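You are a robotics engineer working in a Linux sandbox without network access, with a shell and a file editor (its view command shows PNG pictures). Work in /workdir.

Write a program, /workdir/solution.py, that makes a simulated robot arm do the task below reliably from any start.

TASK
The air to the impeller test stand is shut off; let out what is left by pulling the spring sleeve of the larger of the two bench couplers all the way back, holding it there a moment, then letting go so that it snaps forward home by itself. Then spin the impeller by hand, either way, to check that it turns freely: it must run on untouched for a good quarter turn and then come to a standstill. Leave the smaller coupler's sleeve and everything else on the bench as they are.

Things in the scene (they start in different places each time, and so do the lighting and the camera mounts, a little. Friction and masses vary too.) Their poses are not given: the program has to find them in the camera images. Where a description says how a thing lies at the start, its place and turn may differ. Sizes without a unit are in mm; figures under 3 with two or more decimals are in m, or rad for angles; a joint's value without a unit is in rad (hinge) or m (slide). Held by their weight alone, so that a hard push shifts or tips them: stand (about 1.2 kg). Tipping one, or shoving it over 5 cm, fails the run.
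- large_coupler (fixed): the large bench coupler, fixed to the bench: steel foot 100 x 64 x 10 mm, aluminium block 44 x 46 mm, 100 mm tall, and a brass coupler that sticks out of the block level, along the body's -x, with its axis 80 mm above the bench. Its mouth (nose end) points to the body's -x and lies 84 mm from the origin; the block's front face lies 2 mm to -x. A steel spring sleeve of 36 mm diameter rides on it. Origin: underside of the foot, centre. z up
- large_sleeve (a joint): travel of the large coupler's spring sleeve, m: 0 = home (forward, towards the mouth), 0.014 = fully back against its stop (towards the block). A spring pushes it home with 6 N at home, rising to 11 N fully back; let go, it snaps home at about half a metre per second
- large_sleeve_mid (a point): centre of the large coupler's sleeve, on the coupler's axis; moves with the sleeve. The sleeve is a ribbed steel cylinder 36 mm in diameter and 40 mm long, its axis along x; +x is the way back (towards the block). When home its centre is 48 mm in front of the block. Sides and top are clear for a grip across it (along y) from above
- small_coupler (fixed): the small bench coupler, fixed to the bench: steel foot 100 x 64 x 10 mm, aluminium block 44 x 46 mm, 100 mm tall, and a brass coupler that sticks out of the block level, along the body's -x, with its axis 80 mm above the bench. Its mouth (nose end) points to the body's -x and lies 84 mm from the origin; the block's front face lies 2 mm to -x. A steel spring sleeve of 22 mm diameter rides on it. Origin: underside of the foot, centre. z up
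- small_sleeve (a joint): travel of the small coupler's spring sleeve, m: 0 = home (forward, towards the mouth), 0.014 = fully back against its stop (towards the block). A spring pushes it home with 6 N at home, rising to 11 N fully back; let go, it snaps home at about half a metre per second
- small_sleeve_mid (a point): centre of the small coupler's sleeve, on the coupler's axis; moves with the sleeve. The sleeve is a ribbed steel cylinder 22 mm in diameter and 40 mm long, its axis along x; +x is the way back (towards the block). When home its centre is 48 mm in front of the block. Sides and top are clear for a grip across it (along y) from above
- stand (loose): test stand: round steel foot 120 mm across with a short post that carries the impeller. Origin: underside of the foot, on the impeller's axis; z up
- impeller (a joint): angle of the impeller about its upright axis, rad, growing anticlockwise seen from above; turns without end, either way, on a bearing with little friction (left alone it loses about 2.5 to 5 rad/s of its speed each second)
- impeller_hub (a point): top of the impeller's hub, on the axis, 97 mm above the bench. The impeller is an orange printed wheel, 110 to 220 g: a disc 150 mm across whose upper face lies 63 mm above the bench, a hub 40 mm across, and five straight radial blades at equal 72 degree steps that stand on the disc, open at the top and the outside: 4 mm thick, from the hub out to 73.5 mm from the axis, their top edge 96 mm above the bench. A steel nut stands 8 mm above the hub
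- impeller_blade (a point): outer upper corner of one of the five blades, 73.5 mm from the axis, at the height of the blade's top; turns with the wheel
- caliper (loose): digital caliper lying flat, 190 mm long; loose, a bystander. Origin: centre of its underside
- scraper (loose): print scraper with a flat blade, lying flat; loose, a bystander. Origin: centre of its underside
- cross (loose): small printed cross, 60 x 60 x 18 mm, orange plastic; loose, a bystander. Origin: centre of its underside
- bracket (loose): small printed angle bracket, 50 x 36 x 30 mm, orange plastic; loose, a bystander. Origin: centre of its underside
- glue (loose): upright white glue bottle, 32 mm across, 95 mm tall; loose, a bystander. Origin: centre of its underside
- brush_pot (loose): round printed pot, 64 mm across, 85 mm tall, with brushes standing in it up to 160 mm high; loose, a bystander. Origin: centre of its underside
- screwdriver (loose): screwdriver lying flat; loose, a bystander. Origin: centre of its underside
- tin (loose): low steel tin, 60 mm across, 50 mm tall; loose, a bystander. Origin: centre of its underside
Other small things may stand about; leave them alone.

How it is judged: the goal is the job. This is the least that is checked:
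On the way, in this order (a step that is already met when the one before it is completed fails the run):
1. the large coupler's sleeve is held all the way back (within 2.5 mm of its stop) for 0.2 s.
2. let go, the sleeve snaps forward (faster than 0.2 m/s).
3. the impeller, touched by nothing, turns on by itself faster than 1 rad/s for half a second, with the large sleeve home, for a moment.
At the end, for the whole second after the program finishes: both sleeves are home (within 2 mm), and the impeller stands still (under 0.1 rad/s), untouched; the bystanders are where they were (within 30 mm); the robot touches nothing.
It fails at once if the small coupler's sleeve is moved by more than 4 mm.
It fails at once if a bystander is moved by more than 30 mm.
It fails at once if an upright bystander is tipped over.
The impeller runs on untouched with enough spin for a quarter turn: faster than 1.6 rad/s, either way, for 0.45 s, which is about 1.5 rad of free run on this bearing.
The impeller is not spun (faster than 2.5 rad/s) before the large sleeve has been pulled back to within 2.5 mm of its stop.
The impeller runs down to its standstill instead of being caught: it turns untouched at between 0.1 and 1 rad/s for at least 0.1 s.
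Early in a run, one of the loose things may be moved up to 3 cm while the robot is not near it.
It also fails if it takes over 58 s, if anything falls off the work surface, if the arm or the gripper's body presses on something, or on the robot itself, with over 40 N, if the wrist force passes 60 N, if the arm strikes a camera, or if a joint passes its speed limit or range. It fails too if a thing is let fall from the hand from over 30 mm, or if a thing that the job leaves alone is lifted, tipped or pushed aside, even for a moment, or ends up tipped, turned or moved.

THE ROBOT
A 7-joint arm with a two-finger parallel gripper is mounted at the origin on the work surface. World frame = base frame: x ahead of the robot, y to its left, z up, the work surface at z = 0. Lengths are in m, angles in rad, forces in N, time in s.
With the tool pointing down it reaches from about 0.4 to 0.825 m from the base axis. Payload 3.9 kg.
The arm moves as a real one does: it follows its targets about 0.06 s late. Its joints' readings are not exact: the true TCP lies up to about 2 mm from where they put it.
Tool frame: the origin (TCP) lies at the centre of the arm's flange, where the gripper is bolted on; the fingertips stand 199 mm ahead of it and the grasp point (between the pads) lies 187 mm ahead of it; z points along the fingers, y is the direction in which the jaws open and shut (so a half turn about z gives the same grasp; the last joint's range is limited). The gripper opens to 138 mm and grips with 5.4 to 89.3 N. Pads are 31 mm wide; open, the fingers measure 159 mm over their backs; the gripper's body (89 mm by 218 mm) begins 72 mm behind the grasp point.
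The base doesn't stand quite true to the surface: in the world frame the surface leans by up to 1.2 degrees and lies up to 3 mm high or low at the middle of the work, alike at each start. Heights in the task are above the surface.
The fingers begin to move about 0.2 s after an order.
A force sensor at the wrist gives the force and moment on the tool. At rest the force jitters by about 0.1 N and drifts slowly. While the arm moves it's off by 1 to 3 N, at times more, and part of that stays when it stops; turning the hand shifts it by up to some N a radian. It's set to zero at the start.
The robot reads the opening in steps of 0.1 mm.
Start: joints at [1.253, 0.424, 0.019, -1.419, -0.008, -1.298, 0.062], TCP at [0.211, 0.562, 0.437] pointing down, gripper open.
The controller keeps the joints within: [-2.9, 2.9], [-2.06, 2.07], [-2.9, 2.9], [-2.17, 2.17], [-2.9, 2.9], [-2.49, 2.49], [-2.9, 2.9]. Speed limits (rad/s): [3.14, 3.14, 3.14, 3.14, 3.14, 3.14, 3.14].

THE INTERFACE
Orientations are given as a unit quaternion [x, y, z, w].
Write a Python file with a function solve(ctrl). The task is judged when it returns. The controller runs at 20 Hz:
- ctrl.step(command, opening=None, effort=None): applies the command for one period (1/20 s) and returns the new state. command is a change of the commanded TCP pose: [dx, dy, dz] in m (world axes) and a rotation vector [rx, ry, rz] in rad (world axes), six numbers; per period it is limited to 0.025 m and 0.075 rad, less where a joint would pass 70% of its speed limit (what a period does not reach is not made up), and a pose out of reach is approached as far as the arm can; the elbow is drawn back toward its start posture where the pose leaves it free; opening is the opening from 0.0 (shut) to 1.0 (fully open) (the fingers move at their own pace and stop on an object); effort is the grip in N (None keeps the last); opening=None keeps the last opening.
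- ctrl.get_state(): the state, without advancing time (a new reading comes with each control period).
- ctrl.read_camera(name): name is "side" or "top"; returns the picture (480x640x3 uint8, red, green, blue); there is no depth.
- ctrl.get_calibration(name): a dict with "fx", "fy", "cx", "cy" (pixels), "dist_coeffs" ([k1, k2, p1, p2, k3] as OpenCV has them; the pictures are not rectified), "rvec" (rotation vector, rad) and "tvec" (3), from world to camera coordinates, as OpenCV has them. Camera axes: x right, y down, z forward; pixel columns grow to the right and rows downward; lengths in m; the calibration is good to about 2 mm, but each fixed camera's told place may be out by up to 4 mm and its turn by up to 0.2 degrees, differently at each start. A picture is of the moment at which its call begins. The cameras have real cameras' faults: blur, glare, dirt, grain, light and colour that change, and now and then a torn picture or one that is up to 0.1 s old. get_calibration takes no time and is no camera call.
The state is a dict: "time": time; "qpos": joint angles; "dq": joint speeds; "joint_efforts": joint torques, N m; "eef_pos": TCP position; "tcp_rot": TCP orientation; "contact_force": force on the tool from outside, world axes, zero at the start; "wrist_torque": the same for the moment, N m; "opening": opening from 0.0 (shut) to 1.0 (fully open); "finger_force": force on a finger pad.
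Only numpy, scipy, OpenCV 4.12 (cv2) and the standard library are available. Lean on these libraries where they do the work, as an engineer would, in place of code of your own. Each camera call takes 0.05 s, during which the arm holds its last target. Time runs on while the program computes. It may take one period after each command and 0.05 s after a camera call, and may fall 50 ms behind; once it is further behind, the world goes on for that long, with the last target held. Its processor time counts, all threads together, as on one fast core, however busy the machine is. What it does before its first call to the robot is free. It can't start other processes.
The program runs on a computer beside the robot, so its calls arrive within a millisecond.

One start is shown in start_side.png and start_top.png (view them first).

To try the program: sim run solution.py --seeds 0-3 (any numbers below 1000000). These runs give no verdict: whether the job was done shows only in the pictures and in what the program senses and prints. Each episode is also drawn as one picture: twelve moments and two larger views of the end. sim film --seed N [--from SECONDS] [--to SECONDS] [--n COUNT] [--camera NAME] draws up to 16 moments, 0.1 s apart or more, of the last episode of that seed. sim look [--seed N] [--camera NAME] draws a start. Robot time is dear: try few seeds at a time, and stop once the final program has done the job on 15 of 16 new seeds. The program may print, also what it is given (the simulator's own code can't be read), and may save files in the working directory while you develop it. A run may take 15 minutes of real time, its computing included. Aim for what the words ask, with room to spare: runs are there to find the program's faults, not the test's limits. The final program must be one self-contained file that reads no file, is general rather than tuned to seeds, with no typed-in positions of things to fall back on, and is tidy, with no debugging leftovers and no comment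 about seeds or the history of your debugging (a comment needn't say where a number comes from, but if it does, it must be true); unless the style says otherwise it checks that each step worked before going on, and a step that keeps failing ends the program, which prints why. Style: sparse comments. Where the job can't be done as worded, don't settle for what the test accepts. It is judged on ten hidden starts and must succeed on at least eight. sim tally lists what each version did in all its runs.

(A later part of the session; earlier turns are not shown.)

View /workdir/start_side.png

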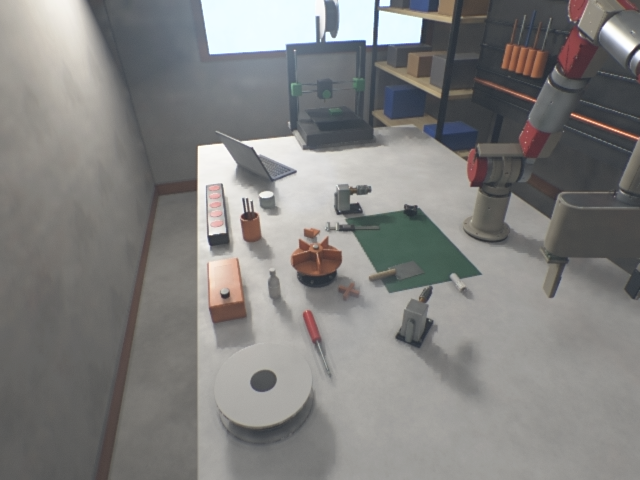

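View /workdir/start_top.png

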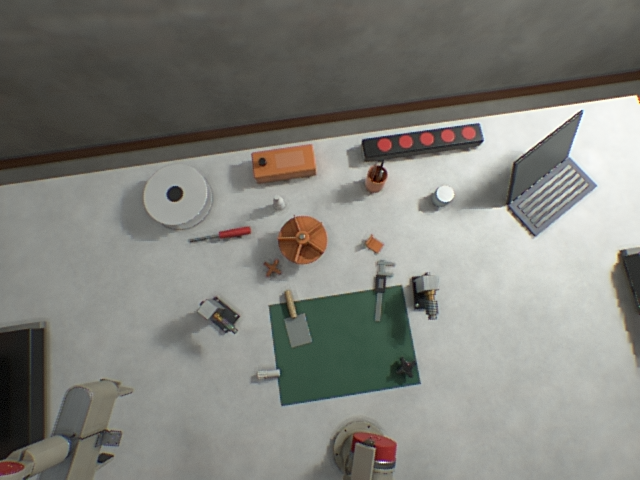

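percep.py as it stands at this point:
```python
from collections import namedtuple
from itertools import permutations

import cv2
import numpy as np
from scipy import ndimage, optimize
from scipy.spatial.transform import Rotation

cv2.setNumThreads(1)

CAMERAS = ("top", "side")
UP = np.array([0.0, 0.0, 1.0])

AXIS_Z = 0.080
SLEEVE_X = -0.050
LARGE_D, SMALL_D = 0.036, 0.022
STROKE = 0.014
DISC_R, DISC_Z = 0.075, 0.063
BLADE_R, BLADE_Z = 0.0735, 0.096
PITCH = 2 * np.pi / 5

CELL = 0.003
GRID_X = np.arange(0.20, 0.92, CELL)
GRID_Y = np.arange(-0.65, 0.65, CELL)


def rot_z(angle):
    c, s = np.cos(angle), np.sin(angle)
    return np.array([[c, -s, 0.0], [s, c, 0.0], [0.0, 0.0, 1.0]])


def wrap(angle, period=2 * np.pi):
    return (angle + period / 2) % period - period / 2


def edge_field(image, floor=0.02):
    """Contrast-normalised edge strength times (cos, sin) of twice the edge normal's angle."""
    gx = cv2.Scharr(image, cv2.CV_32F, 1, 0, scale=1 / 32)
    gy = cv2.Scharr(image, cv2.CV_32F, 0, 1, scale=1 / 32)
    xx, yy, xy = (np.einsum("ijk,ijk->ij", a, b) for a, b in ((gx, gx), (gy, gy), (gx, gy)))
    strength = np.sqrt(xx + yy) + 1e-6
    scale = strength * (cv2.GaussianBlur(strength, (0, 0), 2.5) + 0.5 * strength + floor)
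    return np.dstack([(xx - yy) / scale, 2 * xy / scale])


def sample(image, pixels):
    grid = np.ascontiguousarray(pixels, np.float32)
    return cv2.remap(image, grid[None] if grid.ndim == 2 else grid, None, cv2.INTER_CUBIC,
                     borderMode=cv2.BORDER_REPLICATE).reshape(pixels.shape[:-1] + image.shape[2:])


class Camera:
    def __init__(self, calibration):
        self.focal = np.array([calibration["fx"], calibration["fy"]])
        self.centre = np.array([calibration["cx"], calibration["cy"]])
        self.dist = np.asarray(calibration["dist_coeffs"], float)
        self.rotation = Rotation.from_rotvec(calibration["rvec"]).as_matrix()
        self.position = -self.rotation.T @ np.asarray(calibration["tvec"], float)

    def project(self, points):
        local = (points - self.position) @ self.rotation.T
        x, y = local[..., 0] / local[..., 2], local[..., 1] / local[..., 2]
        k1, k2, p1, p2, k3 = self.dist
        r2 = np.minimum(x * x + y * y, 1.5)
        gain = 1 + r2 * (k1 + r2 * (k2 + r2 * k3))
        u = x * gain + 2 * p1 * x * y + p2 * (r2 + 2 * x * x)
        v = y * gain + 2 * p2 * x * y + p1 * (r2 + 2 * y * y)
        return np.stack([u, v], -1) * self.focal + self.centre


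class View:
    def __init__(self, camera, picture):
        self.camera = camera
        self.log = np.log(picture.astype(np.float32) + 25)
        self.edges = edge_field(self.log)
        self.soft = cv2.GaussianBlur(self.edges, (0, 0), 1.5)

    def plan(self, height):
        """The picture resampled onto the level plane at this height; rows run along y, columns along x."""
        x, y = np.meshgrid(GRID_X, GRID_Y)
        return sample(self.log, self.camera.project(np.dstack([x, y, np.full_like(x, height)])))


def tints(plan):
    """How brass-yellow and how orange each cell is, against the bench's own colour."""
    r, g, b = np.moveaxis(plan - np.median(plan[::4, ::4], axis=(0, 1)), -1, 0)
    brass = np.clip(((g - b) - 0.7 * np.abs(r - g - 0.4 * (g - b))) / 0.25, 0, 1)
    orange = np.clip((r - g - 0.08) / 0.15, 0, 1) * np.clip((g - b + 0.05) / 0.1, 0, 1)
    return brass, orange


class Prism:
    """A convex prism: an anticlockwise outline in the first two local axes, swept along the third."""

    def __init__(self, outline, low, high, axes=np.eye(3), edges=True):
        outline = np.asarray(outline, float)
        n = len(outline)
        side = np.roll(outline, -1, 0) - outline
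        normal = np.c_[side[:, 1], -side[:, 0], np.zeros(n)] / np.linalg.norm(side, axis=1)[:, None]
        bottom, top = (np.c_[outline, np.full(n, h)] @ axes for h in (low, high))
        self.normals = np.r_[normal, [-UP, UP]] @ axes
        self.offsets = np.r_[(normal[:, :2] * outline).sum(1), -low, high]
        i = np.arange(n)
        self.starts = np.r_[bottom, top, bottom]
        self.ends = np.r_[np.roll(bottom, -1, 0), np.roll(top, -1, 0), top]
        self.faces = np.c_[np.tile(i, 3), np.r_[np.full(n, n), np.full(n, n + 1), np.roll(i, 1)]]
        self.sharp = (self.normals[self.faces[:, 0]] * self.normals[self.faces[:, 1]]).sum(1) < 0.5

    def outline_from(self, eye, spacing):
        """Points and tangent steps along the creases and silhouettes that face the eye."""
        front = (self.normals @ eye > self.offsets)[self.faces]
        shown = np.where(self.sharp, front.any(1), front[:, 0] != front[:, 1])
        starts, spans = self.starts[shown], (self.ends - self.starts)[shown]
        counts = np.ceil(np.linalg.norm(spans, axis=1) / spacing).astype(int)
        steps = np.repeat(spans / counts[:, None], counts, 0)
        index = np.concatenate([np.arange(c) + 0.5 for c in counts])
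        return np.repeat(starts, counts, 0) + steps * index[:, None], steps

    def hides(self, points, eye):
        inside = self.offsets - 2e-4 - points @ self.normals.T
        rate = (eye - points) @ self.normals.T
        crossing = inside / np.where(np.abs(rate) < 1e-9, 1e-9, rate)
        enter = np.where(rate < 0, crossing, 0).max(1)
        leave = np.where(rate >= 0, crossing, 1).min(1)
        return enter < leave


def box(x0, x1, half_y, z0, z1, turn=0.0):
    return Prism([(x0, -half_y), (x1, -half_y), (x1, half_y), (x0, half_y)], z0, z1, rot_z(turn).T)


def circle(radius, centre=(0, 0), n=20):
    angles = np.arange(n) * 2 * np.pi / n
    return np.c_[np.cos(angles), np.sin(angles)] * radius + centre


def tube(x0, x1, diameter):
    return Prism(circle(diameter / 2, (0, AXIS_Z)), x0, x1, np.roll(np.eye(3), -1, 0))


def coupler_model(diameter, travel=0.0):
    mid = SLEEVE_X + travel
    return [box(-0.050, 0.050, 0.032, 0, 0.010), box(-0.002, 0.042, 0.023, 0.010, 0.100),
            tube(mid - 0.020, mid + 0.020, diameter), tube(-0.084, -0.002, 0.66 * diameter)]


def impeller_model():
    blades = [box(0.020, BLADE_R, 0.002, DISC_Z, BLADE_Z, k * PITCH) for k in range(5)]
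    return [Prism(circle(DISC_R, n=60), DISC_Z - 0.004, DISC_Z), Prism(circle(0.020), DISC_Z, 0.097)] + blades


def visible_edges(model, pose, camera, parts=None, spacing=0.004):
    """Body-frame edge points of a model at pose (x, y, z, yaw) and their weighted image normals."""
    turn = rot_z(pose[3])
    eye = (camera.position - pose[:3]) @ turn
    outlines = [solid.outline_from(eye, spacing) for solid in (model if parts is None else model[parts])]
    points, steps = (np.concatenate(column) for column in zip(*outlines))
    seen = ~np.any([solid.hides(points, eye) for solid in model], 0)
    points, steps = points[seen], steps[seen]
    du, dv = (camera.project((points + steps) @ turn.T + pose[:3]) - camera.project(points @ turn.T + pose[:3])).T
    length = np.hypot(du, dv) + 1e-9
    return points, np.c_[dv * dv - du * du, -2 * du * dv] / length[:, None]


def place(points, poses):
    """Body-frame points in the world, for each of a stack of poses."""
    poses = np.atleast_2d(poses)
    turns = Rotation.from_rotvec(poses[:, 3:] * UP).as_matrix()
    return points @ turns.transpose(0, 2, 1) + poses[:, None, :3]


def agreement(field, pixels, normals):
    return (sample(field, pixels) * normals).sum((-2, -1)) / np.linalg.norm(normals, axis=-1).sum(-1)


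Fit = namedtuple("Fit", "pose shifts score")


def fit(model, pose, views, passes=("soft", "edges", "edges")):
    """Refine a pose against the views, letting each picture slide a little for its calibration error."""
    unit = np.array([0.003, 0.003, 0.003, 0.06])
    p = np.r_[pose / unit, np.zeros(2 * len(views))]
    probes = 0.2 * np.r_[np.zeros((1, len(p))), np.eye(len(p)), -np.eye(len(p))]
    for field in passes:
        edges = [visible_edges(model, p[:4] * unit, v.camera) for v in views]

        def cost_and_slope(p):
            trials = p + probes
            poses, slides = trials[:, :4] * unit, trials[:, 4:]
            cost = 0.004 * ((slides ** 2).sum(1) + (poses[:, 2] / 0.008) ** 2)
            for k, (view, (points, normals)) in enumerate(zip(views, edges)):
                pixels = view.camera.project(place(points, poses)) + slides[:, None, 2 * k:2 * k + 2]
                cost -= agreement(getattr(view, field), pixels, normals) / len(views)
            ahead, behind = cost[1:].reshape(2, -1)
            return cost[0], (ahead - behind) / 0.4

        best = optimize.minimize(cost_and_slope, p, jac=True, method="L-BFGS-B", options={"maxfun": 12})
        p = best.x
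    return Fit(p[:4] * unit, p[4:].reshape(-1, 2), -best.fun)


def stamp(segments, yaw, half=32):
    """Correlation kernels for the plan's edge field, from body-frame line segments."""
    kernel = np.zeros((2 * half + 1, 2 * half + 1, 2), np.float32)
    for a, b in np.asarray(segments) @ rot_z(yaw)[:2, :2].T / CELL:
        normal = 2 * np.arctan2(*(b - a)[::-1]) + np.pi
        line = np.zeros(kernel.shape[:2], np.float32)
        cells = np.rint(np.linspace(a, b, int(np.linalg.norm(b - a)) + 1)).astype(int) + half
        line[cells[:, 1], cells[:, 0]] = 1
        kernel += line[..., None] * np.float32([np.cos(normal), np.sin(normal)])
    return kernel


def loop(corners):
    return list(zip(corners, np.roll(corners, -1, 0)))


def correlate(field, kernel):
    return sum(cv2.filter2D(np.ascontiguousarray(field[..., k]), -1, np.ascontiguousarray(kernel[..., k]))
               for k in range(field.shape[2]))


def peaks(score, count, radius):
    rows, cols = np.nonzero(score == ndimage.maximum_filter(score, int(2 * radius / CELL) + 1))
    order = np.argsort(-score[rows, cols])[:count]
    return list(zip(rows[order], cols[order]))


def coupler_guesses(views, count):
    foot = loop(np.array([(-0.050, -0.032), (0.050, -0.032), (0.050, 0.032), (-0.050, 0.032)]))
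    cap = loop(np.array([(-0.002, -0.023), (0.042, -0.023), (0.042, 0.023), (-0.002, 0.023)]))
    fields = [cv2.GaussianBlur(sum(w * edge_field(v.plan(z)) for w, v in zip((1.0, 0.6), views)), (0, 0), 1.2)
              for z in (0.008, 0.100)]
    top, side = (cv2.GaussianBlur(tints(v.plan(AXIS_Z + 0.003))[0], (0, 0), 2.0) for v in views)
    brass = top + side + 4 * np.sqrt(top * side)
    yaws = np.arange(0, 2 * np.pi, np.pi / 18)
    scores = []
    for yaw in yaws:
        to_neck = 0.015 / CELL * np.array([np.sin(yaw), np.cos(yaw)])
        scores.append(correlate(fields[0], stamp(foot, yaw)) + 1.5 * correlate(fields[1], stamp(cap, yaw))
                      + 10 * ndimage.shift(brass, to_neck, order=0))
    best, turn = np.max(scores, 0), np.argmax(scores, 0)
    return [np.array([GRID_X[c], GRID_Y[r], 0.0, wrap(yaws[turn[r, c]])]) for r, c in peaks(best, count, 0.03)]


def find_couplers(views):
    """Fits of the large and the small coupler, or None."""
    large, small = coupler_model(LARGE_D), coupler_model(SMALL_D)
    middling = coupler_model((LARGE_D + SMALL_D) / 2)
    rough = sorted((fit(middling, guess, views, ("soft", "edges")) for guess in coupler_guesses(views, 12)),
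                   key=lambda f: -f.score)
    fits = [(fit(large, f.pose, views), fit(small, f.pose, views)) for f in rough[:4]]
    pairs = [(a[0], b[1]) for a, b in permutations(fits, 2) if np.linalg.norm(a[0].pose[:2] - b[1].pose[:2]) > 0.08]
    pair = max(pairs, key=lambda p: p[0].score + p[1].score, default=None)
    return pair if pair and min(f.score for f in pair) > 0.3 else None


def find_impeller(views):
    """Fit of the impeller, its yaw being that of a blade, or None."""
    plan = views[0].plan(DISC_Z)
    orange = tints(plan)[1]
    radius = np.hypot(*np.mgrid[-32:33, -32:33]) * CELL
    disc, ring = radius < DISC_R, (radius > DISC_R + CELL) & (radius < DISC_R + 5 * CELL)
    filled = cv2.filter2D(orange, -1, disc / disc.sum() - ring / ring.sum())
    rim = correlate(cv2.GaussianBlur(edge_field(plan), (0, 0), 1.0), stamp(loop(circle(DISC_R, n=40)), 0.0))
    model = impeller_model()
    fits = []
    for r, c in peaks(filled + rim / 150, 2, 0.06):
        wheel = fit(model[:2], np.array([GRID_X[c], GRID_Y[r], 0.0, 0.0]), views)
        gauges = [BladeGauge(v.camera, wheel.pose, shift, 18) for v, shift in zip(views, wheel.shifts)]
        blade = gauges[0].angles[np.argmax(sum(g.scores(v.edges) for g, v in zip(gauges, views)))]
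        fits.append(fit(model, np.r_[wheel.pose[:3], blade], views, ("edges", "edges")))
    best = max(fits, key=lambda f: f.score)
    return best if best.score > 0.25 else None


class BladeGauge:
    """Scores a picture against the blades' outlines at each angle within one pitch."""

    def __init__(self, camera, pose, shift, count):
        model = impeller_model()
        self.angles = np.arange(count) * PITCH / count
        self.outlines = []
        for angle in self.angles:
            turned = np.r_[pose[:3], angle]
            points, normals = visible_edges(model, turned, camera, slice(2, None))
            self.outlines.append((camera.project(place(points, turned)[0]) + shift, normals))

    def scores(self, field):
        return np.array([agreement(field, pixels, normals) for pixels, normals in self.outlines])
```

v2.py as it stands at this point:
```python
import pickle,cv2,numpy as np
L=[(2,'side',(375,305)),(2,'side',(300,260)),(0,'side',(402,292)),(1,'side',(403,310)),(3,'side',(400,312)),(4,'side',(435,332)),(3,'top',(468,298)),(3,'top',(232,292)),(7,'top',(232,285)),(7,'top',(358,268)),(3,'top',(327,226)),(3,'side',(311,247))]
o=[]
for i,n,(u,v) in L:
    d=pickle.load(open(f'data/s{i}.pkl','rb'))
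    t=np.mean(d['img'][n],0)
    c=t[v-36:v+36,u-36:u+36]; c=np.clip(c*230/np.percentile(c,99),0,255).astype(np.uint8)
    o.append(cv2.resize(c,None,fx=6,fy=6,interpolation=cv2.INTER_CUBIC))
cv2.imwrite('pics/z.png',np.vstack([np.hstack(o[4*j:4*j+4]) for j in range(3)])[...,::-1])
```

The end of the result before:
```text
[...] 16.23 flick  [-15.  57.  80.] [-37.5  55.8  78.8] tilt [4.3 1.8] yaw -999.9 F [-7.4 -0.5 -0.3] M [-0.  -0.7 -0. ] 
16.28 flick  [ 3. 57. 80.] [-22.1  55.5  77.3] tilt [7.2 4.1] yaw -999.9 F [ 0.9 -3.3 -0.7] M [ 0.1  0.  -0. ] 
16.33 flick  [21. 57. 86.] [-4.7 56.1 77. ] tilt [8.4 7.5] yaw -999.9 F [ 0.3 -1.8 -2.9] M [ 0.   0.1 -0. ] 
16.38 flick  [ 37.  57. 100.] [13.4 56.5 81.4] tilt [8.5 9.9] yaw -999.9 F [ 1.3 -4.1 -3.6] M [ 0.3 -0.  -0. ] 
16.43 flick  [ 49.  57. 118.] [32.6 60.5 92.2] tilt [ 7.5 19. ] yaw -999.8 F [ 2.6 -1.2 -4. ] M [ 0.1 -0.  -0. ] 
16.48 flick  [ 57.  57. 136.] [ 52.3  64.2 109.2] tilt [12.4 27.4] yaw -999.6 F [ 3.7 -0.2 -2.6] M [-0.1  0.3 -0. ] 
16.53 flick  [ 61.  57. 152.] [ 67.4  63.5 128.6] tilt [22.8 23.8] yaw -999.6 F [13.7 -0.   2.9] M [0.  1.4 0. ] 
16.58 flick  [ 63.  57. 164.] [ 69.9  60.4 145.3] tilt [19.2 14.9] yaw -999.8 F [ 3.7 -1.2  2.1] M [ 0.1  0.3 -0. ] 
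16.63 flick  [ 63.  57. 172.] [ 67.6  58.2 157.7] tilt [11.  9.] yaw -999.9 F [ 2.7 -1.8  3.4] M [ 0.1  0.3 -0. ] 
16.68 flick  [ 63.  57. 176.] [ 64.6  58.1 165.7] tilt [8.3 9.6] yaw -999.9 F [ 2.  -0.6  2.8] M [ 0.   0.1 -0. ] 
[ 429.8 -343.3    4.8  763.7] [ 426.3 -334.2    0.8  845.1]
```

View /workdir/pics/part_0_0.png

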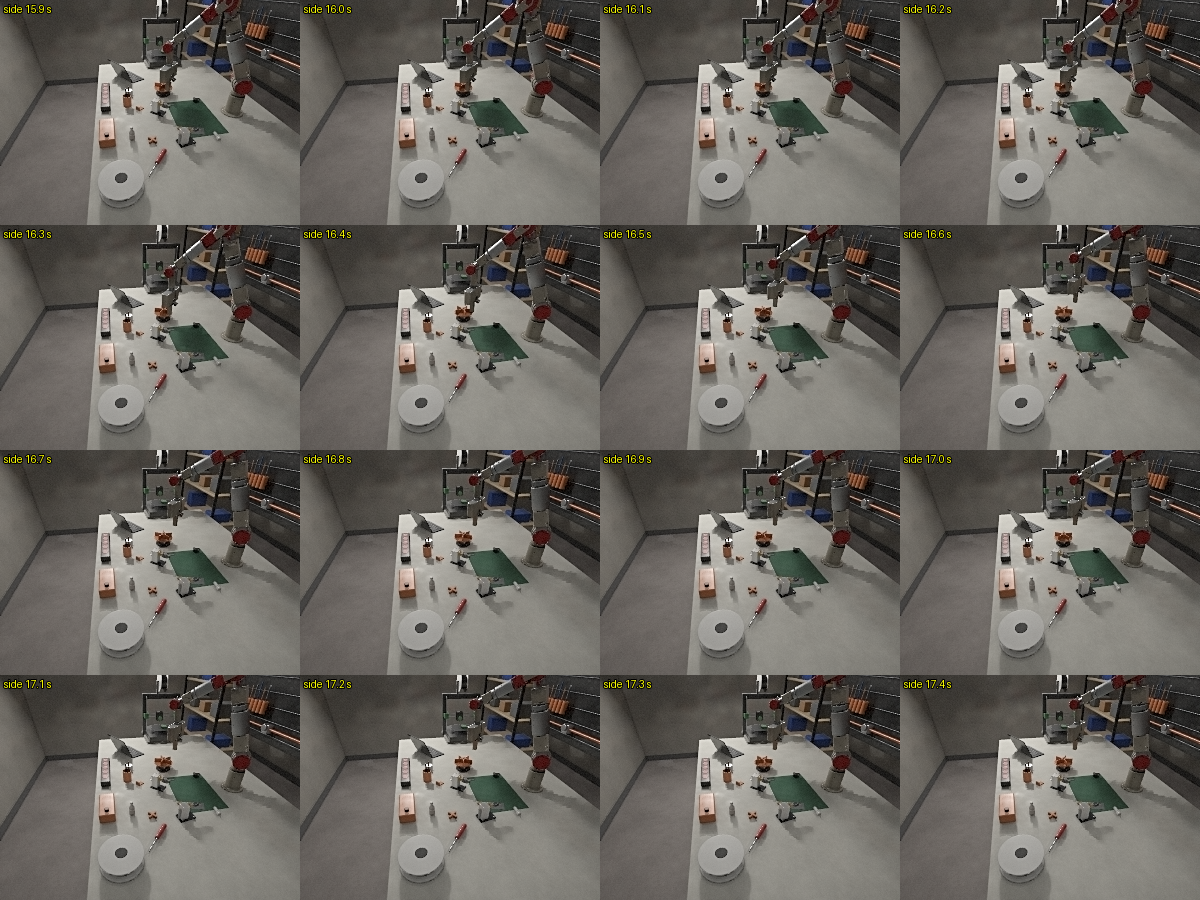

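```bash
cd /workdir; cat > solution.py <<'E'
"""Vent the large bench coupler by its sleeve, then spin the impeller and watch it run down.

Things are found by fitting their outlines to the edges in both camera pictures.
A pose is (x, y, z, yaw); lengths are in m, angles in rad, forces in N.
"""
from collections import namedtuple
from itertools import permutations, product

import cv2
import numpy as np
from scipy import ndimage, optimize
from scipy.spatial.transform import Rotation

cv2.setNumThreads(1)

CAMERAS = ("top", "side")
UP = np.array([0.0, 0.0, 1.0])
PERIOD = 0.05
TIME_LIMIT = 58.0

GRASP_REACH, TIP_BEYOND, FULL_GAP = 0.187, 0.012, 0.138
BODY_HALF = np.array([0.0445, 0.109])
TRAVEL_Z = 0.24
SLEEVE_GAP = 0.074

AXIS_Z, SLEEVE_X, SLEEVE_STROKE = 0.080, -0.050, 0.014
LARGE_D, SMALL_D = 0.036, 0.022
DISC_R, DISC_Z = 0.075, 0.063
BLADE_R, BLADE_Z, PITCH = 0.0735, 0.096, 2 * np.pi / 5
POT_R, POT_Z = 0.032, 0.085

# The flick, per period: (forward, up). It gathers speed against the blade, then climbs out ahead of the next one.
FLICK = 0.001 * np.array([(4, 0), (9, 0), (14, 0), (19, 0), (20, 7), (17, 15), (12, 19), (8, 19),
                          (4, 17), (2, 13), (0, 8), (0, 4)])

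CELL = 0.003
GRID_X = np.arange(0.20, 0.92, CELL)
GRID_Y = np.arange(-0.65, 0.65, CELL)

Fit = namedtuple("Fit", "pose shifts score")
Stroke = namedtuple("Stroke", "start heading yaw sense")


class StepFailed(Exception):
    pass


class WrongCoupler(StepFailed):
    pass


def rot_z(angle):
    c, s = np.cos(angle), np.sin(angle)
    return np.array([[c, -s, 0.0], [s, c, 0.0], [0.0, 0.0, 1.0]])


def wrap(angle, period=2 * np.pi):
    return (angle + period / 2) % period - period / 2


def bearing(vector):
    return np.arctan2(vector[1], vector[0])


def place(points, poses):
    """Body-frame points in the world, for each of a stack of poses."""
    poses = np.atleast_2d(poses)
    turns = Rotation.from_rotvec(poses[:, 3:] * UP).as_matrix()
    return points @ turns.transpose(0, 2, 1) + poses[:, None, :3]


def clearance(point, centre, yaw, half_size):
    """Level distance from a point to a rectangle."""
    local = ((point[:3] - centre[:3]) @ rot_z(yaw))[:2]
    return np.linalg.norm(np.maximum(np.abs(local) - half_size, 0))


# ---------------------------------------------------------------- pictures

def log_image(picture):
    return np.log(picture.astype(np.float32) + 25)


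def edge_field(image):
    """Contrast-normalised edge strength times (cos, sin) of twice the edge normal's angle."""
    gx = cv2.Scharr(image, cv2.CV_32F, 1, 0, scale=1 / 32)
    gy = cv2.Scharr(image, cv2.CV_32F, 0, 1, scale=1 / 32)
    xx, yy, xy = (np.einsum("ijk,ijk->ij", a, b) for a, b in ((gx, gx), (gy, gy), (gx, gy)))
    strength = np.sqrt(xx + yy) + 1e-6
    scale = strength * (cv2.GaussianBlur(strength, (0, 0), 2.5) + 0.5 * strength + 0.02)
    return np.dstack([(xx - yy) / scale, 2 * xy / scale])


def sample(image, pixels):
    grid = np.ascontiguousarray(pixels, np.float32).reshape(-1, pixels.shape[-2], 2)
    values = cv2.remap(image, grid, None, cv2.INTER_CUBIC, borderMode=cv2.BORDER_REPLICATE)
    return values.reshape(pixels.shape[:-1] + image.shape[2:])


def agreement(field, pixels, normals):
    return (sample(field, pixels) * normals).sum((-2, -1)) / np.linalg.norm(normals, axis=-1).sum(-1)


def tints(plan):
    """How brass-yellow and how orange each cell is, against the bench's own colour."""
    r, g, b = np.moveaxis(plan - np.median(plan[::4, ::4], axis=(0, 1)), -1, 0)
    brass = np.clip(((g - b) - 0.7 * np.abs(r - g - 0.4 * (g - b))) / 0.25, 0, 1)
    orange = np.clip((r - g - 0.08) / 0.15, 0, 1) * np.clip((g - b + 0.05) / 0.1, 0, 1)
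    return brass, orange


class Camera:
    def __init__(self, name, calibration):
        self.name = name
        self.focal = np.array([calibration["fx"], calibration["fy"]])
        self.centre = np.array([calibration["cx"], calibration["cy"]])
        self.dist = np.array(calibration["dist_coeffs"], float)
        self.rotation = Rotation.from_rotvec(np.array(calibration["rvec"], float)).as_matrix()
        self.position = -self.rotation.T @ np.array(calibration["tvec"], float)

    def project(self, points):
        """As cv2.projectPoints, without the cost of its Jacobian."""
        local = (points - self.position) @ self.rotation.T
        x, y = local[..., 0] / local[..., 2], local[..., 1] / local[..., 2]
        k1, k2, p1, p2, k3 = self.dist
        r2 = np.minimum(x * x + y * y, 1.5)
        gain = 1 + r2 * (k1 + r2 * (k2 + r2 * k3))
        u = x * gain + 2 * p1 * x * y + p2 * (r2 + 2 * x * x)
        v = y * gain + 2 * p2 * x * y + p1 * (r2 + 2 * y * y)
        return np.stack([u, v], -1) * self.focal + self.centre


class View:
    def __init__(self, camera, picture):
        self.camera = camera
        self.log = log_image(picture)
        self.edges = edge_field(self.log)
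        self.soft = cv2.GaussianBlur(self.edges, (0, 0), 1.5)

    def plan(self, height):
        """The picture resampled onto the level plane at this height; rows run along y, columns along x."""
        x, y = np.meshgrid(GRID_X, GRID_Y)
        return sample(self.log, self.camera.project(np.dstack([x, y, np.full_like(x, height)])))


def look(ctrl, cameras):
    """One view per camera; the median of several pictures removes grain and tears."""
    pictures = [[ctrl.read_camera(camera.name) for _ in range(5)] for camera in cameras]
    return [View(camera, np.median(stack, 0)) for camera, stack in zip(cameras, pictures)]


# ---------------------------------------------------------------- shapes

class Prism:
    """A convex prism: an anticlockwise outline in the first two local axes, swept along the third."""

    def __init__(self, outline, low, high, axes=np.eye(3)):
        n = len(outline)
        side = np.roll(outline, -1, 0) - outline
        normal = np.c_[side[:, 1], -side[:, 0], np.zeros(n)] / np.linalg.norm(side, axis=1)[:, None]
        bottom, top = (np.c_[outline, np.full(n, h)] @ axes for h in (low, high))
        self.normals = np.r_[normal, [-UP, UP]] @ axes
        self.offsets = np.r_[(normal[:, :2] * outline).sum(1), -low, high]
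        self.starts = np.r_[bottom, top, bottom]
        self.ends = np.r_[np.roll(bottom, -1, 0), np.roll(top, -1, 0), top]
        i = np.arange(n)
        self.faces = np.c_[np.tile(i, 3), np.r_[np.full(n, n), np.full(n, n + 1), np.roll(i, 1)]]
        self.sharp = (self.normals[self.faces[:, 0]] * self.normals[self.faces[:, 1]]).sum(1) < 0.5

    def outline_from(self, eye, spacing=0.004):
        """Points and tangent steps along the creases and silhouettes that face the eye."""
        front = (self.normals @ eye > self.offsets)[self.faces]
        shown = np.where(self.sharp, front.any(1), front[:, 0] != front[:, 1])
        starts, spans = self.starts[shown], (self.ends - self.starts)[shown]
        counts = np.ceil(np.linalg.norm(spans, axis=1) / spacing).astype(int)
        steps = np.repeat(spans / counts[:, None], counts, 0)
        index = np.concatenate([np.arange(c) + 0.5 for c in counts])
        return np.repeat(starts, counts, 0) + steps * index[:, None], steps

    def hides(self, points, eye):
        inside = self.offsets - 2e-4 - points @ self.normals.T
        rate = (eye - points) @ self.normals.T
        rate[np.abs(rate) < 1e-9] = 1e-9
        enter = np.where(rate < 0, inside / rate, 0).max(1)
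        leave = np.where(rate > 0, inside / rate, 1).min(1)
        return enter < leave


def rectangle(x0, x1, half_y):
    return np.array([(x0, -half_y), (x1, -half_y), (x1, half_y), (x0, half_y)])


def circle(radius, n=20):
    angles = np.arange(n) * 2 * np.pi / n
    return radius * np.c_[np.cos(angles), np.sin(angles)]


def tube(x0, x1, diameter):
    return Prism(circle(diameter / 2) + (0, AXIS_Z), x0, x1, np.roll(np.eye(3), -1, 0))


FOOT, BLOCK = rectangle(-0.050, 0.050, 0.032), rectangle(-0.002, 0.042, 0.023)
WHEEL = [Prism(circle(DISC_R, 60), DISC_Z - 0.004, DISC_Z), Prism(circle(0.020), DISC_Z, 0.097)]
BLADES = [Prism(rectangle(0.020, BLADE_R, 0.002), DISC_Z, BLADE_Z, rot_z(k * PITCH).T) for k in range(5)]
POT = [Prism(circle(POT_R, 30), 0, POT_Z)]


def coupler_model(diameter, travel=0.0):
    """Sleeve, spindle, foot and block."""
    mid = SLEEVE_X + travel
    return [tube(mid - 0.020, mid + 0.020, diameter), tube(-0.084, -0.002, 0.66 * diameter),
            Prism(FOOT, 0, 0.010), Prism(BLOCK, 0.010, 0.100)]


def visible_edges(model, pose, camera, parts=None):
    """Body-frame edge points of a model, and their image normals in the edge field's form."""
    eye = (camera.position - pose[:3]) @ rot_z(pose[3])
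    outlines = [solid.outline_from(eye) for solid in parts or model]
    points, steps = (np.concatenate(column) for column in zip(*outlines))
    seen = ~np.any([solid.hides(points, eye) for solid in model], 0)
    points, steps = points[seen], steps[seen]
    du, dv = (camera.project(place(points + steps, pose)) - camera.project(place(points, pose)))[0].T
    return points, np.c_[dv * dv - du * du, -2 * du * dv] / (np.hypot(du, dv)[:, None] + 1e-9)


def drawn(model, pose, camera, shift, parts):
    points, normals = visible_edges(model, pose, camera, parts)
    return camera.project(place(points, pose)[0]) + shift, normals


def fit(model, pose, views, passes=("soft", "edges", "edges")):
    """Refine a pose against the views, letting each picture slide a little for its calibration error."""
    unit = np.array([0.003, 0.003, 0.003, 0.06])
    guess = np.r_[pose / unit, np.zeros(2 * len(views))]
    probes = 0.2 * np.r_[np.zeros((1, len(guess))), np.eye(len(guess)), -np.eye(len(guess))]

    def cost_and_slope(values, field, outlines):
        trials = values + probes
        poses, slides = trials[:, :4] * unit, trials[:, 4:]
        cost = 0.004 * ((slides ** 2).sum(1) + (poses[:, 2] / 0.008) ** 2)
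        for k, (view, (points, normals)) in enumerate(zip(views, outlines)):
            pixels = view.camera.project(place(points, poses)) + slides[:, None, 2 * k:2 * k + 2]
            cost -= agreement(getattr(view, field), pixels, normals) / len(views)
        ahead, behind = cost[1:].reshape(2, -1)
        return cost[0], (ahead - behind) / 0.4

    for field in passes:
        outlines = [visible_edges(model, guess[:4] * unit, view.camera) for view in views]
        best = optimize.minimize(cost_and_slope, guess, (field, outlines), "L-BFGS-B", True, options={"maxfun": 12})
        guess = best.x
    return Fit(guess[:4] * unit, guess[4:].reshape(-1, 2), -best.fun)


# ---------------------------------------------------------------- finding things

def match_outline(field, corners, yaw=0.0, half=32):
    """For each cell of a plan's edge field, how well a polygon placed there follows the edges."""
    kernels = np.zeros((2, 2 * half + 1, 2 * half + 1), np.float32)
    corners = corners @ rot_z(yaw)[:2, :2].T / CELL
    for a, b in zip(corners, np.roll(corners, -1, 0)):
        cols, rows = np.rint(np.linspace(a, b, int(np.linalg.norm(b - a)) + 1)).astype(int).T + half
        kernels[0, rows, cols] -= np.cos(2 * bearing(b - a))
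        kernels[1, rows, cols] -= np.sin(2 * bearing(b - a))
    return sum(cv2.filter2D(channel, -1, kernel) for channel, kernel in zip(cv2.split(field), kernels))


def peaks(score, count, yaw=0.0):
    """Poses on the bench at the highest local maxima of a plan's score."""
    rows, cols = np.nonzero(score == ndimage.maximum_filter(score, 21))
    yaw = np.broadcast_to(yaw, score.shape)
    order = np.argsort(-score[rows, cols])[:count]
    return [np.array([GRID_X[c], GRID_Y[r], 0.0, yaw[r, c]]) for r, c in zip(rows[order], cols[order])]


def coupler_guesses(views, count):
    low, high = (cv2.GaussianBlur(edge_field(views[0].plan(z)) + 0.6 * edge_field(views[1].plan(z)), (0, 0), 1.2)
                 for z in (0.008, 0.100))
    top, side = (cv2.GaussianBlur(tints(view.plan(AXIS_Z + 0.003))[0], (0, 0), 2.0) for view in views)
    brass = top + side + 4 * np.sqrt(top * side)
    yaws = np.arange(-np.pi, np.pi, np.pi / 18)
    scores = [match_outline(low, FOOT, yaw) + 1.5 * match_outline(high, BLOCK, yaw)
              + 10 * ndimage.shift(brass, 0.015 / CELL * np.array([np.sin(yaw), np.cos(yaw)]), order=0)
              for yaw in yaws]
    return peaks(np.max(scores, 0), count, yaws[np.argmax(scores, 0)])


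def find_couplers(views):
    """Fits of the large and of the small coupler."""
    large, small, middling = (coupler_model(d) for d in (LARGE_D, SMALL_D, (LARGE_D + SMALL_D) / 2))
    rough = sorted((fit(middling, guess, views, ("soft", "edges")) for guess in coupler_guesses(views, 12)),
                   key=lambda f: -f.score)
    fits = [(fit(large, f.pose, views), fit(small, f.pose, views)) for f in rough[:4]]
    pairs = [(a[0], b[1]) for a, b in permutations(fits, 2)
             if np.linalg.norm(a[0].pose[:2] - b[1].pose[:2]) > 0.08 and min(a[0].score, b[1].score) > 0.27]
    if not pairs:
        raise StepFailed("the two couplers are not to be seen")
    return list(max(pairs, key=lambda pair: pair[0].score + pair[1].score))


def sleeve_travel(views, coupler, diameter):
    travels = np.linspace(0, SLEEVE_STROKE, 5)
    models = [coupler_model(diameter, travel) for travel in travels]
    scores = [sum(agreement(view.edges, *drawn(model, coupler.pose, view.camera, shift, model[:1]))
                  for view, shift in zip(views, coupler.shifts)) for model in models]
    return travels[np.argmax(scores)]


def orange_discs(view, radius, height, count):
    plan = view.plan(height)
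    distance = np.hypot(*np.mgrid[-32:33, -32:33]) * CELL
    disc, ring = distance < radius, np.abs(distance - radius - 3 * CELL) < 2 * CELL
    filled = cv2.filter2D(tints(plan)[1], -1, disc / disc.sum() - ring / ring.sum())
    rim = match_outline(cv2.GaussianBlur(edge_field(plan), (0, 0), 1.0), circle(radius, 24))
    return peaks(filled + rim * CELL / (2 * np.pi * radius), count)


def find_pot(views):
    """Place of the brush pot, the one thing tall enough to meet the gripper's body, or None."""
    best = max((fit(POT, guess, views) for guess in orange_discs(views[0], POT_R, POT_Z, 4)), key=lambda f: f.score)
    return best.pose[:3] if best.score > 0.3 else None


class BladeGauge:
    """Scores a camera's picture against the blades' outlines at each angle within one pitch."""

    def __init__(self, camera, pose, shift, count=36):
        self.camera = camera
        self.angles = np.arange(count) * PITCH / count
        self.outlines = [drawn(WHEEL + BLADES, np.r_[pose[:3], a], camera, shift, BLADES) for a in self.angles]

    def scores(self, field):
        return np.array([agreement(field, *outline) for outline in self.outlines])

    def read(self, ctrl):
        """The blades' angle in a new picture, and how clearly it stands out."""
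        scores = self.scores(edge_field(log_image(ctrl.read_camera(self.camera.name))))
        return self.angles[scores.argmax()], scores.max() - np.median(scores)


def find_impeller(views):
    """Fit of the impeller, its yaw being that of a blade."""
    fits = []
    for guess in orange_discs(views[0], DISC_R, DISC_Z, 2):
        wheel = fit(WHEEL, guess, views)
        gauges = [BladeGauge(view.camera, wheel.pose, shift, 18) for view, shift in zip(views, wheel.shifts)]
        blade = gauges[0].angles[np.argmax(sum(gauge.scores(view.edges) for gauge, view in zip(gauges, views)))]
        fits.append(fit(WHEEL + BLADES, np.r_[wheel.pose[:3], blade], views, ("edges", "edges")))
    best = max(fits, key=lambda f: f.score)
    if best.score < 0.28:
        raise StepFailed("the impeller is not to be seen")
    return best


# ---------------------------------------------------------------- the arm

def pointing_down(yaw, point):
    """Tool orientation with its x along yaw or opposite, whichever keeps the last joint near mid-range."""
    yaw = bearing(point) + wrap(yaw - bearing(point), np.pi)
    return Rotation.from_euler("xz", [np.pi, yaw])


class Arm:
    """Moves the grasp point; `target` and `attitude` follow what has been commanded."""

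    def __init__(self, ctrl):
        self.ctrl = ctrl
        self.state = ctrl.get_state()
        self.attitude = Rotation.from_quat(self.state["tcp_rot"])
        self.target = self.point
        self.home = self.target, self.attitude

    @property
    def point(self):
        return self.state["eef_pos"] + Rotation.from_quat(self.state["tcp_rot"]).apply(GRASP_REACH * UP)

    @property
    def force(self):
        return np.array(self.state["contact_force"])

    @property
    def gap(self):
        return self.state["opening"] * FULL_GAP

    def step(self, shift=np.zeros(3), turn=np.zeros(3), gap=None, grip=None):
        attitude = Rotation.from_rotvec(turn) * self.attitude
        flange_shift = shift + self.attitude.apply(GRASP_REACH * UP) - attitude.apply(GRASP_REACH * UP)
        self.state = self.ctrl.step(np.r_[flange_shift, turn], None if gap is None else gap / FULL_GAP, grip)
        self.target, self.attitude = self.target + shift, attitude

    def wait(self, seconds, **hand):
        for _ in range(round(seconds / PERIOD)):
            self.step(**hand)

    @staticmethod
    def easing(seconds):
        count = int(np.ceil(max(seconds, 0.4) / PERIOD))
        return (1 - np.cos(np.arange(1, count + 1) * np.pi / count)) / 2

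    def swing(self, point, attitude):
        """Travel round the base to a point above everything on the bench."""
        for _ in range(3):
            first, last = (np.array([np.hypot(*p[:2]), bearing(p), p[2]]) for p in (self.target, point))
            turn = (attitude * self.attitude.inv()).as_rotvec()
            seconds = max(np.linalg.norm(point - self.target) / 0.26, np.linalg.norm(turn) / 0.8)
            shares = self.easing(seconds)
            for share, part in zip(shares, np.diff(shares, prepend=0)):
                radius, angle, height = first + share * (last - first)
                self.step(rot_z(angle) @ [radius, 0, height] - self.target, part * turn)
            self.wait(0.4)
            reached = Rotation.from_quat(self.state["tcp_rot"])
            if np.linalg.norm(self.point - point) < 0.008 and (reached * attitude.inv()).magnitude() < 0.04:
                return
            self.target, self.attitude = self.point, reached
        raise StepFailed(f"the arm cannot reach {np.round(point, 3)}")

    def slide(self, point, speed, max_force=np.inf):
        """Move in a straight line, stopping at an unexpected touch."""
        first, rest = self.target, self.force
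        for share in self.easing(np.linalg.norm(point - first) / speed):
            self.step(first + share * (point - first) - self.target)
            if np.linalg.norm(self.force - rest) > max_force:
                raise StepFailed("the fingers met something on the way down")

    def lower(self, point, attitude):
        """Come down to a point along the fingers' own direction."""
        along = attitude.apply(UP)
        self.swing(point + along * (TRAVEL_Z - point[2]) / along[2], attitude)
        self.slide(point - 0.045 * along, 0.13, 12.0)
        self.slide(point + 0.7 * np.cross(along, np.cross(point - self.point, along)), 0.045, 8.0)
        self.wait(0.3)
        if np.linalg.norm(self.point - point) > 0.007:
            raise StepFailed("the hand did not get down to its place")

    def rise(self):
        along = self.attitude.apply(UP)
        if self.target[2] < TRAVEL_Z - 0.002:
            self.slide(self.target + along * (TRAVEL_Z - self.target[2]) / along[2], 0.15)

    def park(self):
        """Go back to the start, out of both cameras' way."""
        self.rise()
        self.swing(*self.home)


# ---------------------------------------------------------------- the sleeve

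def sleeve_grasp(pose, pot):
    """Grasp point and attitude; the hand leans about the sleeve's axis if its body would meet the brushes."""
    axis, across = rot_z(pose[3]).T[:2]
    point = pose[:3] + (SLEEVE_X - 0.004) * axis + (AXIS_Z + 0.001) * UP
    attitude = pointing_down(pose[3], point)
    if pot is not None and clearance(pot, point, pose[3], BODY_HALF) < POT_R + 0.02:
        attitude = Rotation.from_rotvec(0.25 * np.sign((pot - point) @ across) * axis) * attitude
    return point, attitude


def work_sleeve(arm, axis):
    """With the open fingers round the sleeve: grip it, pull it to its stop, hold it and let go."""
    rest = arm.force

    def advance(distance=0.0, **hand):
        """One period along the axis, giving way to any load across it."""
        load = arm.force - rest
        relief = np.clip(6e-5 * (load - (load @ axis) * axis), -5e-4, 5e-4)
        arm.step(distance * axis + relief, **hand)

    def pull():
        return (rest - arm.force) @ axis

    for _ in range(16):
        advance(gap=0.0, grip=10.0)
    if abs(arm.gap - SMALL_D) < 0.003:
        raise WrongCoupler("the sleeve in the fingers is the small one")
    if abs(arm.gap - LARGE_D) > 0.003:
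        raise StepFailed(f"the fingers closed to {1000 * arm.gap:.0f} mm, not on the large sleeve")
    for _ in range(3):
        advance(grip=45.0)

    home, travel = arm.point, [0.0] * 4
    while not (travel[-1] > SLEEVE_STROKE - 0.0015 and travel[-1] - travel[-4] < 0.0005 and pull() > 13.0):
        if pull() > 28.0 or travel[-1] > SLEEVE_STROKE + 0.005 or len(travel) > 70:
            raise StepFailed(f"no stop was felt: {1000 * travel[-1]:.1f} mm back at {pull():.0f} N")
        advance(0.0007)
        travel.append((arm.point - home) @ axis)
    for _ in range(14):
        advance(-0.0002 if pull() > 17.0 else 0.0)
    held, load = (arm.point - home) @ axis, pull()
    if abs(held - SLEEVE_STROKE) > 0.002 or load < 9.0:
        raise StepFailed(f"the sleeve did not stay at its stop: {1000 * held:.1f} mm back at {load:.0f} N")

    # The arm is wound up like a spring: unwind it as the fingers start to open, or it lunges at the block.
    arm.wait(0.15, gap=SLEEVE_GAP)
    arm.step(-((arm.target - arm.point) @ axis + 0.004) * axis)
    arm.wait(0.15)
    if arm.gap < LARGE_D + 0.004:
        raise StepFailed("the fingers did not let go cleanly")
    print(f"sleeve held {1000 * held:.1f} mm back at {load:.0f} N and let go")


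def vent(arm, couplers, pot):
    pose = couplers[0].pose
    arm.step(gap=SLEEVE_GAP, grip=20.0)
    try:
        arm.lower(*sleeve_grasp(pose, pot))
        work_sleeve(arm, rot_z(pose[3])[:, 0])
    except WrongCoupler:
        couplers.reverse()
        raise
    finally:
        arm.wait(0.5, gap=SLEEVE_GAP)
        arm.rise()


def check_sleeves_home(views, couplers):
    for coupler, diameter in zip(couplers, (LARGE_D, SMALL_D)):
        if sleeve_travel(views, coupler, diameter) > SLEEVE_STROKE / 2:
            raise StepFailed(f"the {1000 * diameter:.0f} mm sleeve is not home")


# ---------------------------------------------------------------- the impeller

def plan_stroke(pose, couplers, pot):
    """Of each blade pushed either way, the stroke that is easiest to reach and clearest of the neighbours."""
    options = []
    for blade, sense in product(pose[3] + PITCH * np.arange(5), (1, -1)):
        outward, ahead = rot_z(blade + 0.3 * sense).T[:2]
        heading, yaw = sense * ahead, bearing(outward)
        start = pose[:3] + 0.058 * outward - 0.044 * heading + (DISC_Z + 0.017 + TIP_BEYOND) * UP
        path = start + np.linspace(0, 0.1, 4)[:, None] * heading
        # Heading for -y keeps the hand out of the side camera's way.
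        cost = np.abs(np.hypot(path[:, 0], path[:, 1]) - 0.55).max() + 0.02 * heading[1]
        for coupler in couplers:
            middle = place(np.array([[-0.015, 0.0, 0.0]]), coupler.pose)[0, 0]
            cost += 5 * max(0, 0.05 - min(clearance(p, middle, coupler.pose[3], (0.07, 0.023)) for p in path))
        if pot is not None:
            cost += 5 * max(0, POT_R + 0.03 - min(clearance(pot, p, yaw, BODY_HALF) for p in path))
        options.append((cost, Stroke(start, heading, yaw, sense)))
    return min(options, key=lambda option: option[0])[1]


def watch_run_down(ctrl, gauges, sense):
    """Follow the blades until they stand still; returns the angle and the time they were seen to run."""
    began = ctrl.get_state()["time"]
    gauge = max(gauges, key=lambda g: g.read(ctrl)[1])
    times, angles = [], []
    while (now := ctrl.get_state()["time"] - began) < 7.0:
        angle, clarity = gauge.read(ctrl)
        if clarity < 0.12:
            continue
        advance = wrap(sense * angle - angles[-1] - 0.25, PITCH) + 0.25 if angles else sense * angle
        angles.append(advance + (angles[-1] if angles else 0.0))
        times.append(now)
        if len(angles) >= 14 and np.ptp(angles[-14:]) < 0.08:
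            return angles[-1] - angles[0], times[-14]
    raise StepFailed("the impeller was not seen to come to a standstill")


def spin(ctrl, arm, cameras, couplers):
    arm.step(gap=0.0, grip=30.0)
    arm.park()
    views = look(ctrl, cameras)
    check_sleeves_home(views, couplers)
    impeller = find_impeller(views)
    stroke = plan_stroke(impeller.pose, couplers, find_pot(views))
    gauges = [BladeGauge(camera, impeller.pose, shift) for camera, shift in zip(cameras, impeller.shifts)]
    try:
        arm.lower(stroke.start, pointing_down(stroke.yaw, stroke.start))
    except StepFailed:
        arm.rise()
        raise
    for forward, upward in FLICK:
        arm.step(forward * stroke.heading + upward * UP)
    angle, seconds = watch_run_down(ctrl, gauges, stroke.sense)
    if angle < 1.15 * np.pi / 2:
        raise StepFailed(f"the impeller was seen to run on for only {np.degrees(angle):.0f} degrees")
    print(f"impeller seen to run on for {np.degrees(angle):.0f} degrees in {seconds:.1f} s and stop")


# ---------------------------------------------------------------- the job

def attempt(ctrl, name, seconds_needed, action):
    """Try a step up to three times, as long as there is time left for it."""
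    for _ in range(3):
        if ctrl.get_state()["time"] + seconds_needed > TIME_LIMIT:
            raise StepFailed(f"no time is left for {name}")
        try:
            return action()
        except StepFailed as reason:
            print(f"{name} failed: {reason}")
    raise StepFailed(f"{name} kept failing")


def survey(ctrl, cameras):
    views = look(ctrl, cameras)
    return find_couplers(views), find_pot(views)


def solve(ctrl):
    arm = Arm(ctrl)
    cameras = [Camera(name, ctrl.get_calibration(name)) for name in CAMERAS]
    try:
        couplers, pot = attempt(ctrl, "finding the couplers", 30, lambda: survey(ctrl, cameras))
        attempt(ctrl, "venting", 26, lambda: vent(arm, couplers, pot))
        attempt(ctrl, "spinning", 19, lambda: spin(ctrl, arm, cameras, couplers))
        print("done")
    except StepFailed as reason:
        print(f"stopped: {reason}")
E
cat > t2.py <<'E'
import pickle,time,glob
from solution import *
np.set_printoptions(suppress=True,precision=3,linewidth=200)
for i in range(12):
    d=pickle.load(open(f'data/s{i}.pkl','rb'))
    V=[View(Camera(n,d['cal'][n]),np.median(d['img'][n],0)) for n in CAMERAS]
    t=time.process_time(); C=find_couplers(V); I=find_impeller(V)
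    P=[fit(POT,g,V) for g in orange_discs(V[0],POT_R,POT_Z,4)]; pot=find_pot(V)
    st=plan_stroke(I.pose,C,pot)
    print(i,C[0].pose,'%.2f %.2f'%(C[0].score,C[1].score),I.pose,'%.2f'%I.score,'pot',pot,np.array([p.score for p in P]),[float(sleeve_travel(V,c,D)) for c,D in zip(C,(LARGE_D,SMALL_D))],st.start,st.heading,'%.1f'%(time.process_time()-t))
E
OMP_NUM_THREADS=1 python3 t2.py
```

```text
0 [ 0.535 -0.082  0.001 -0.711] 0.51 0.45 [ 0.426 -0.334  0.001  0.845] 0.60 pot [ 0.743 -0.22  -0.002] [ 0.605  0.195  0.311 -0.007] [0.0, 0.0] [ 0.499 -0.339  0.093] [-0.653 -0.757 -0.   ] 2.3
1 [0.474 0.333 0.001 0.7  ] 0.45 0.58 [ 0.503 -0.206  0.003  0.308] 0.50 pot [ 0.766 -0.106  0.002] [0.586 0.297 0.177 0.455] [0.0, 0.0] [ 0.478 -0.138  0.095] [ 0.954 -0.301 -0.   ] 2.3
2 [ 0.501  0.225 -0.002 -0.327] 0.56 0.47 [ 0.576 -0.399  0.004  1.033] 0.57 pot [ 0.767 -0.121  0.   ] [0.587 0.344 0.22  0.196] [0.0, 0.0] [ 0.55  -0.331  0.096] [-0.524 -0.851  0.   ] 2.3
3 [ 0.407 -0.394 -0.002 -0.494] 0.49 0.62 [ 0.664  0.006 -0.003  0.694] 0.62 pot [ 0.768 -0.195 -0.007] [0.613 0.216 0.194 0.068] [0.0, 0.0] [0.594 0.027 0.089] [ 0.357 -0.934  0.   ] 2.3
4 [ 0.586 -0.388 -0.002 -0.387] 0.45 0.62 [ 0.522  0.032 -0.004  0.892] 0.59 pot [ 0.793 -0.137 -0.005] [0.67  0.257 0.345 0.263] [0.0, 0.0] [0.595 0.031 0.088] [-0.617 -0.787 -0.   ] 2.1
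5 [ 0.496  0.061 -0.001 -0.448] 0.45 0.53 [ 0.487  0.242 -0.001  0.976] 0.58 pot [ 0.785 -0.207 -0.008] [0.639 0.156 0.175 0.293] [0.0, 0.0] [0.56  0.247 0.091] [-0.549 -0.836 -0.   ] 2.3
6 [ 0.552 -0.036 -0.    -0.212] 0.53 0.54 [ 0.56   0.296 -0.005  0.161] 0.61 pot [ 0.754 -0.165  0.001] [0.608 0.209 0.322 0.175] [0.0, 0.0] [0.529 0.23  0.087] [-0.47   0.882 -0.   ] 2.4
7 [ 0.548 -0.068  0.001 -0.49 ] 0.50 0.56 [ 0.498 -0.39   0.001  0.35 ] 0.60 pot [ 0.791 -0.215 -0.003] [0.627 0.155 0.32  0.348] [0.0, 0.0] [ 0.425 -0.395  0.093] [ 0.546  0.838 -0.   ] 2.4
8 [ 0.431 -0.39   0.006 -0.041] 0.55 0.53 [0.549 0.293 0.001 0.868] 0.63 pot [ 0.794 -0.193  0.002] [0.623 0.227 0.437 0.424] [0.0, 0.0] [0.477 0.301 0.093] [ 0.514 -0.858  0.   ] 2.5
9 [ 0.599 -0.043 -0.003  0.349] 0.55 0.53 [ 0.408 -0.399 -0.004  0.711] 0.55 pot [ 0.782 -0.18  -0.007] [0.632 0.247 0.22  0.241] [0.0, 0.0] [ 0.405 -0.326  0.088] [-0.767 -0.642  0.   ] 2.4
10 [ 0.534  0.113 -0.003 -0.496] 0.50 0.54 [ 0.584 -0.31  -0.002  0.777] 0.58 pot [ 0.743 -0.193 -0.005] [0.615 0.167 0.32  0.287] [0.0, 0.0] [ 0.576 -0.237  0.09 ] [-0.723 -0.691  0.   ] 2.3
11 [ 0.498 -0.361  0.001 -0.613] 0.40 0.48 [ 0.379  0.255 -0.002  1.217] 0.57 pot [ 0.73  -0.209 -0.005] [0.598 0.258 0.208 0.192] [0.0, 0.0] [0.38  0.328 0.09 ] [ 0.794 -0.608 -0.   ] 2.1
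```

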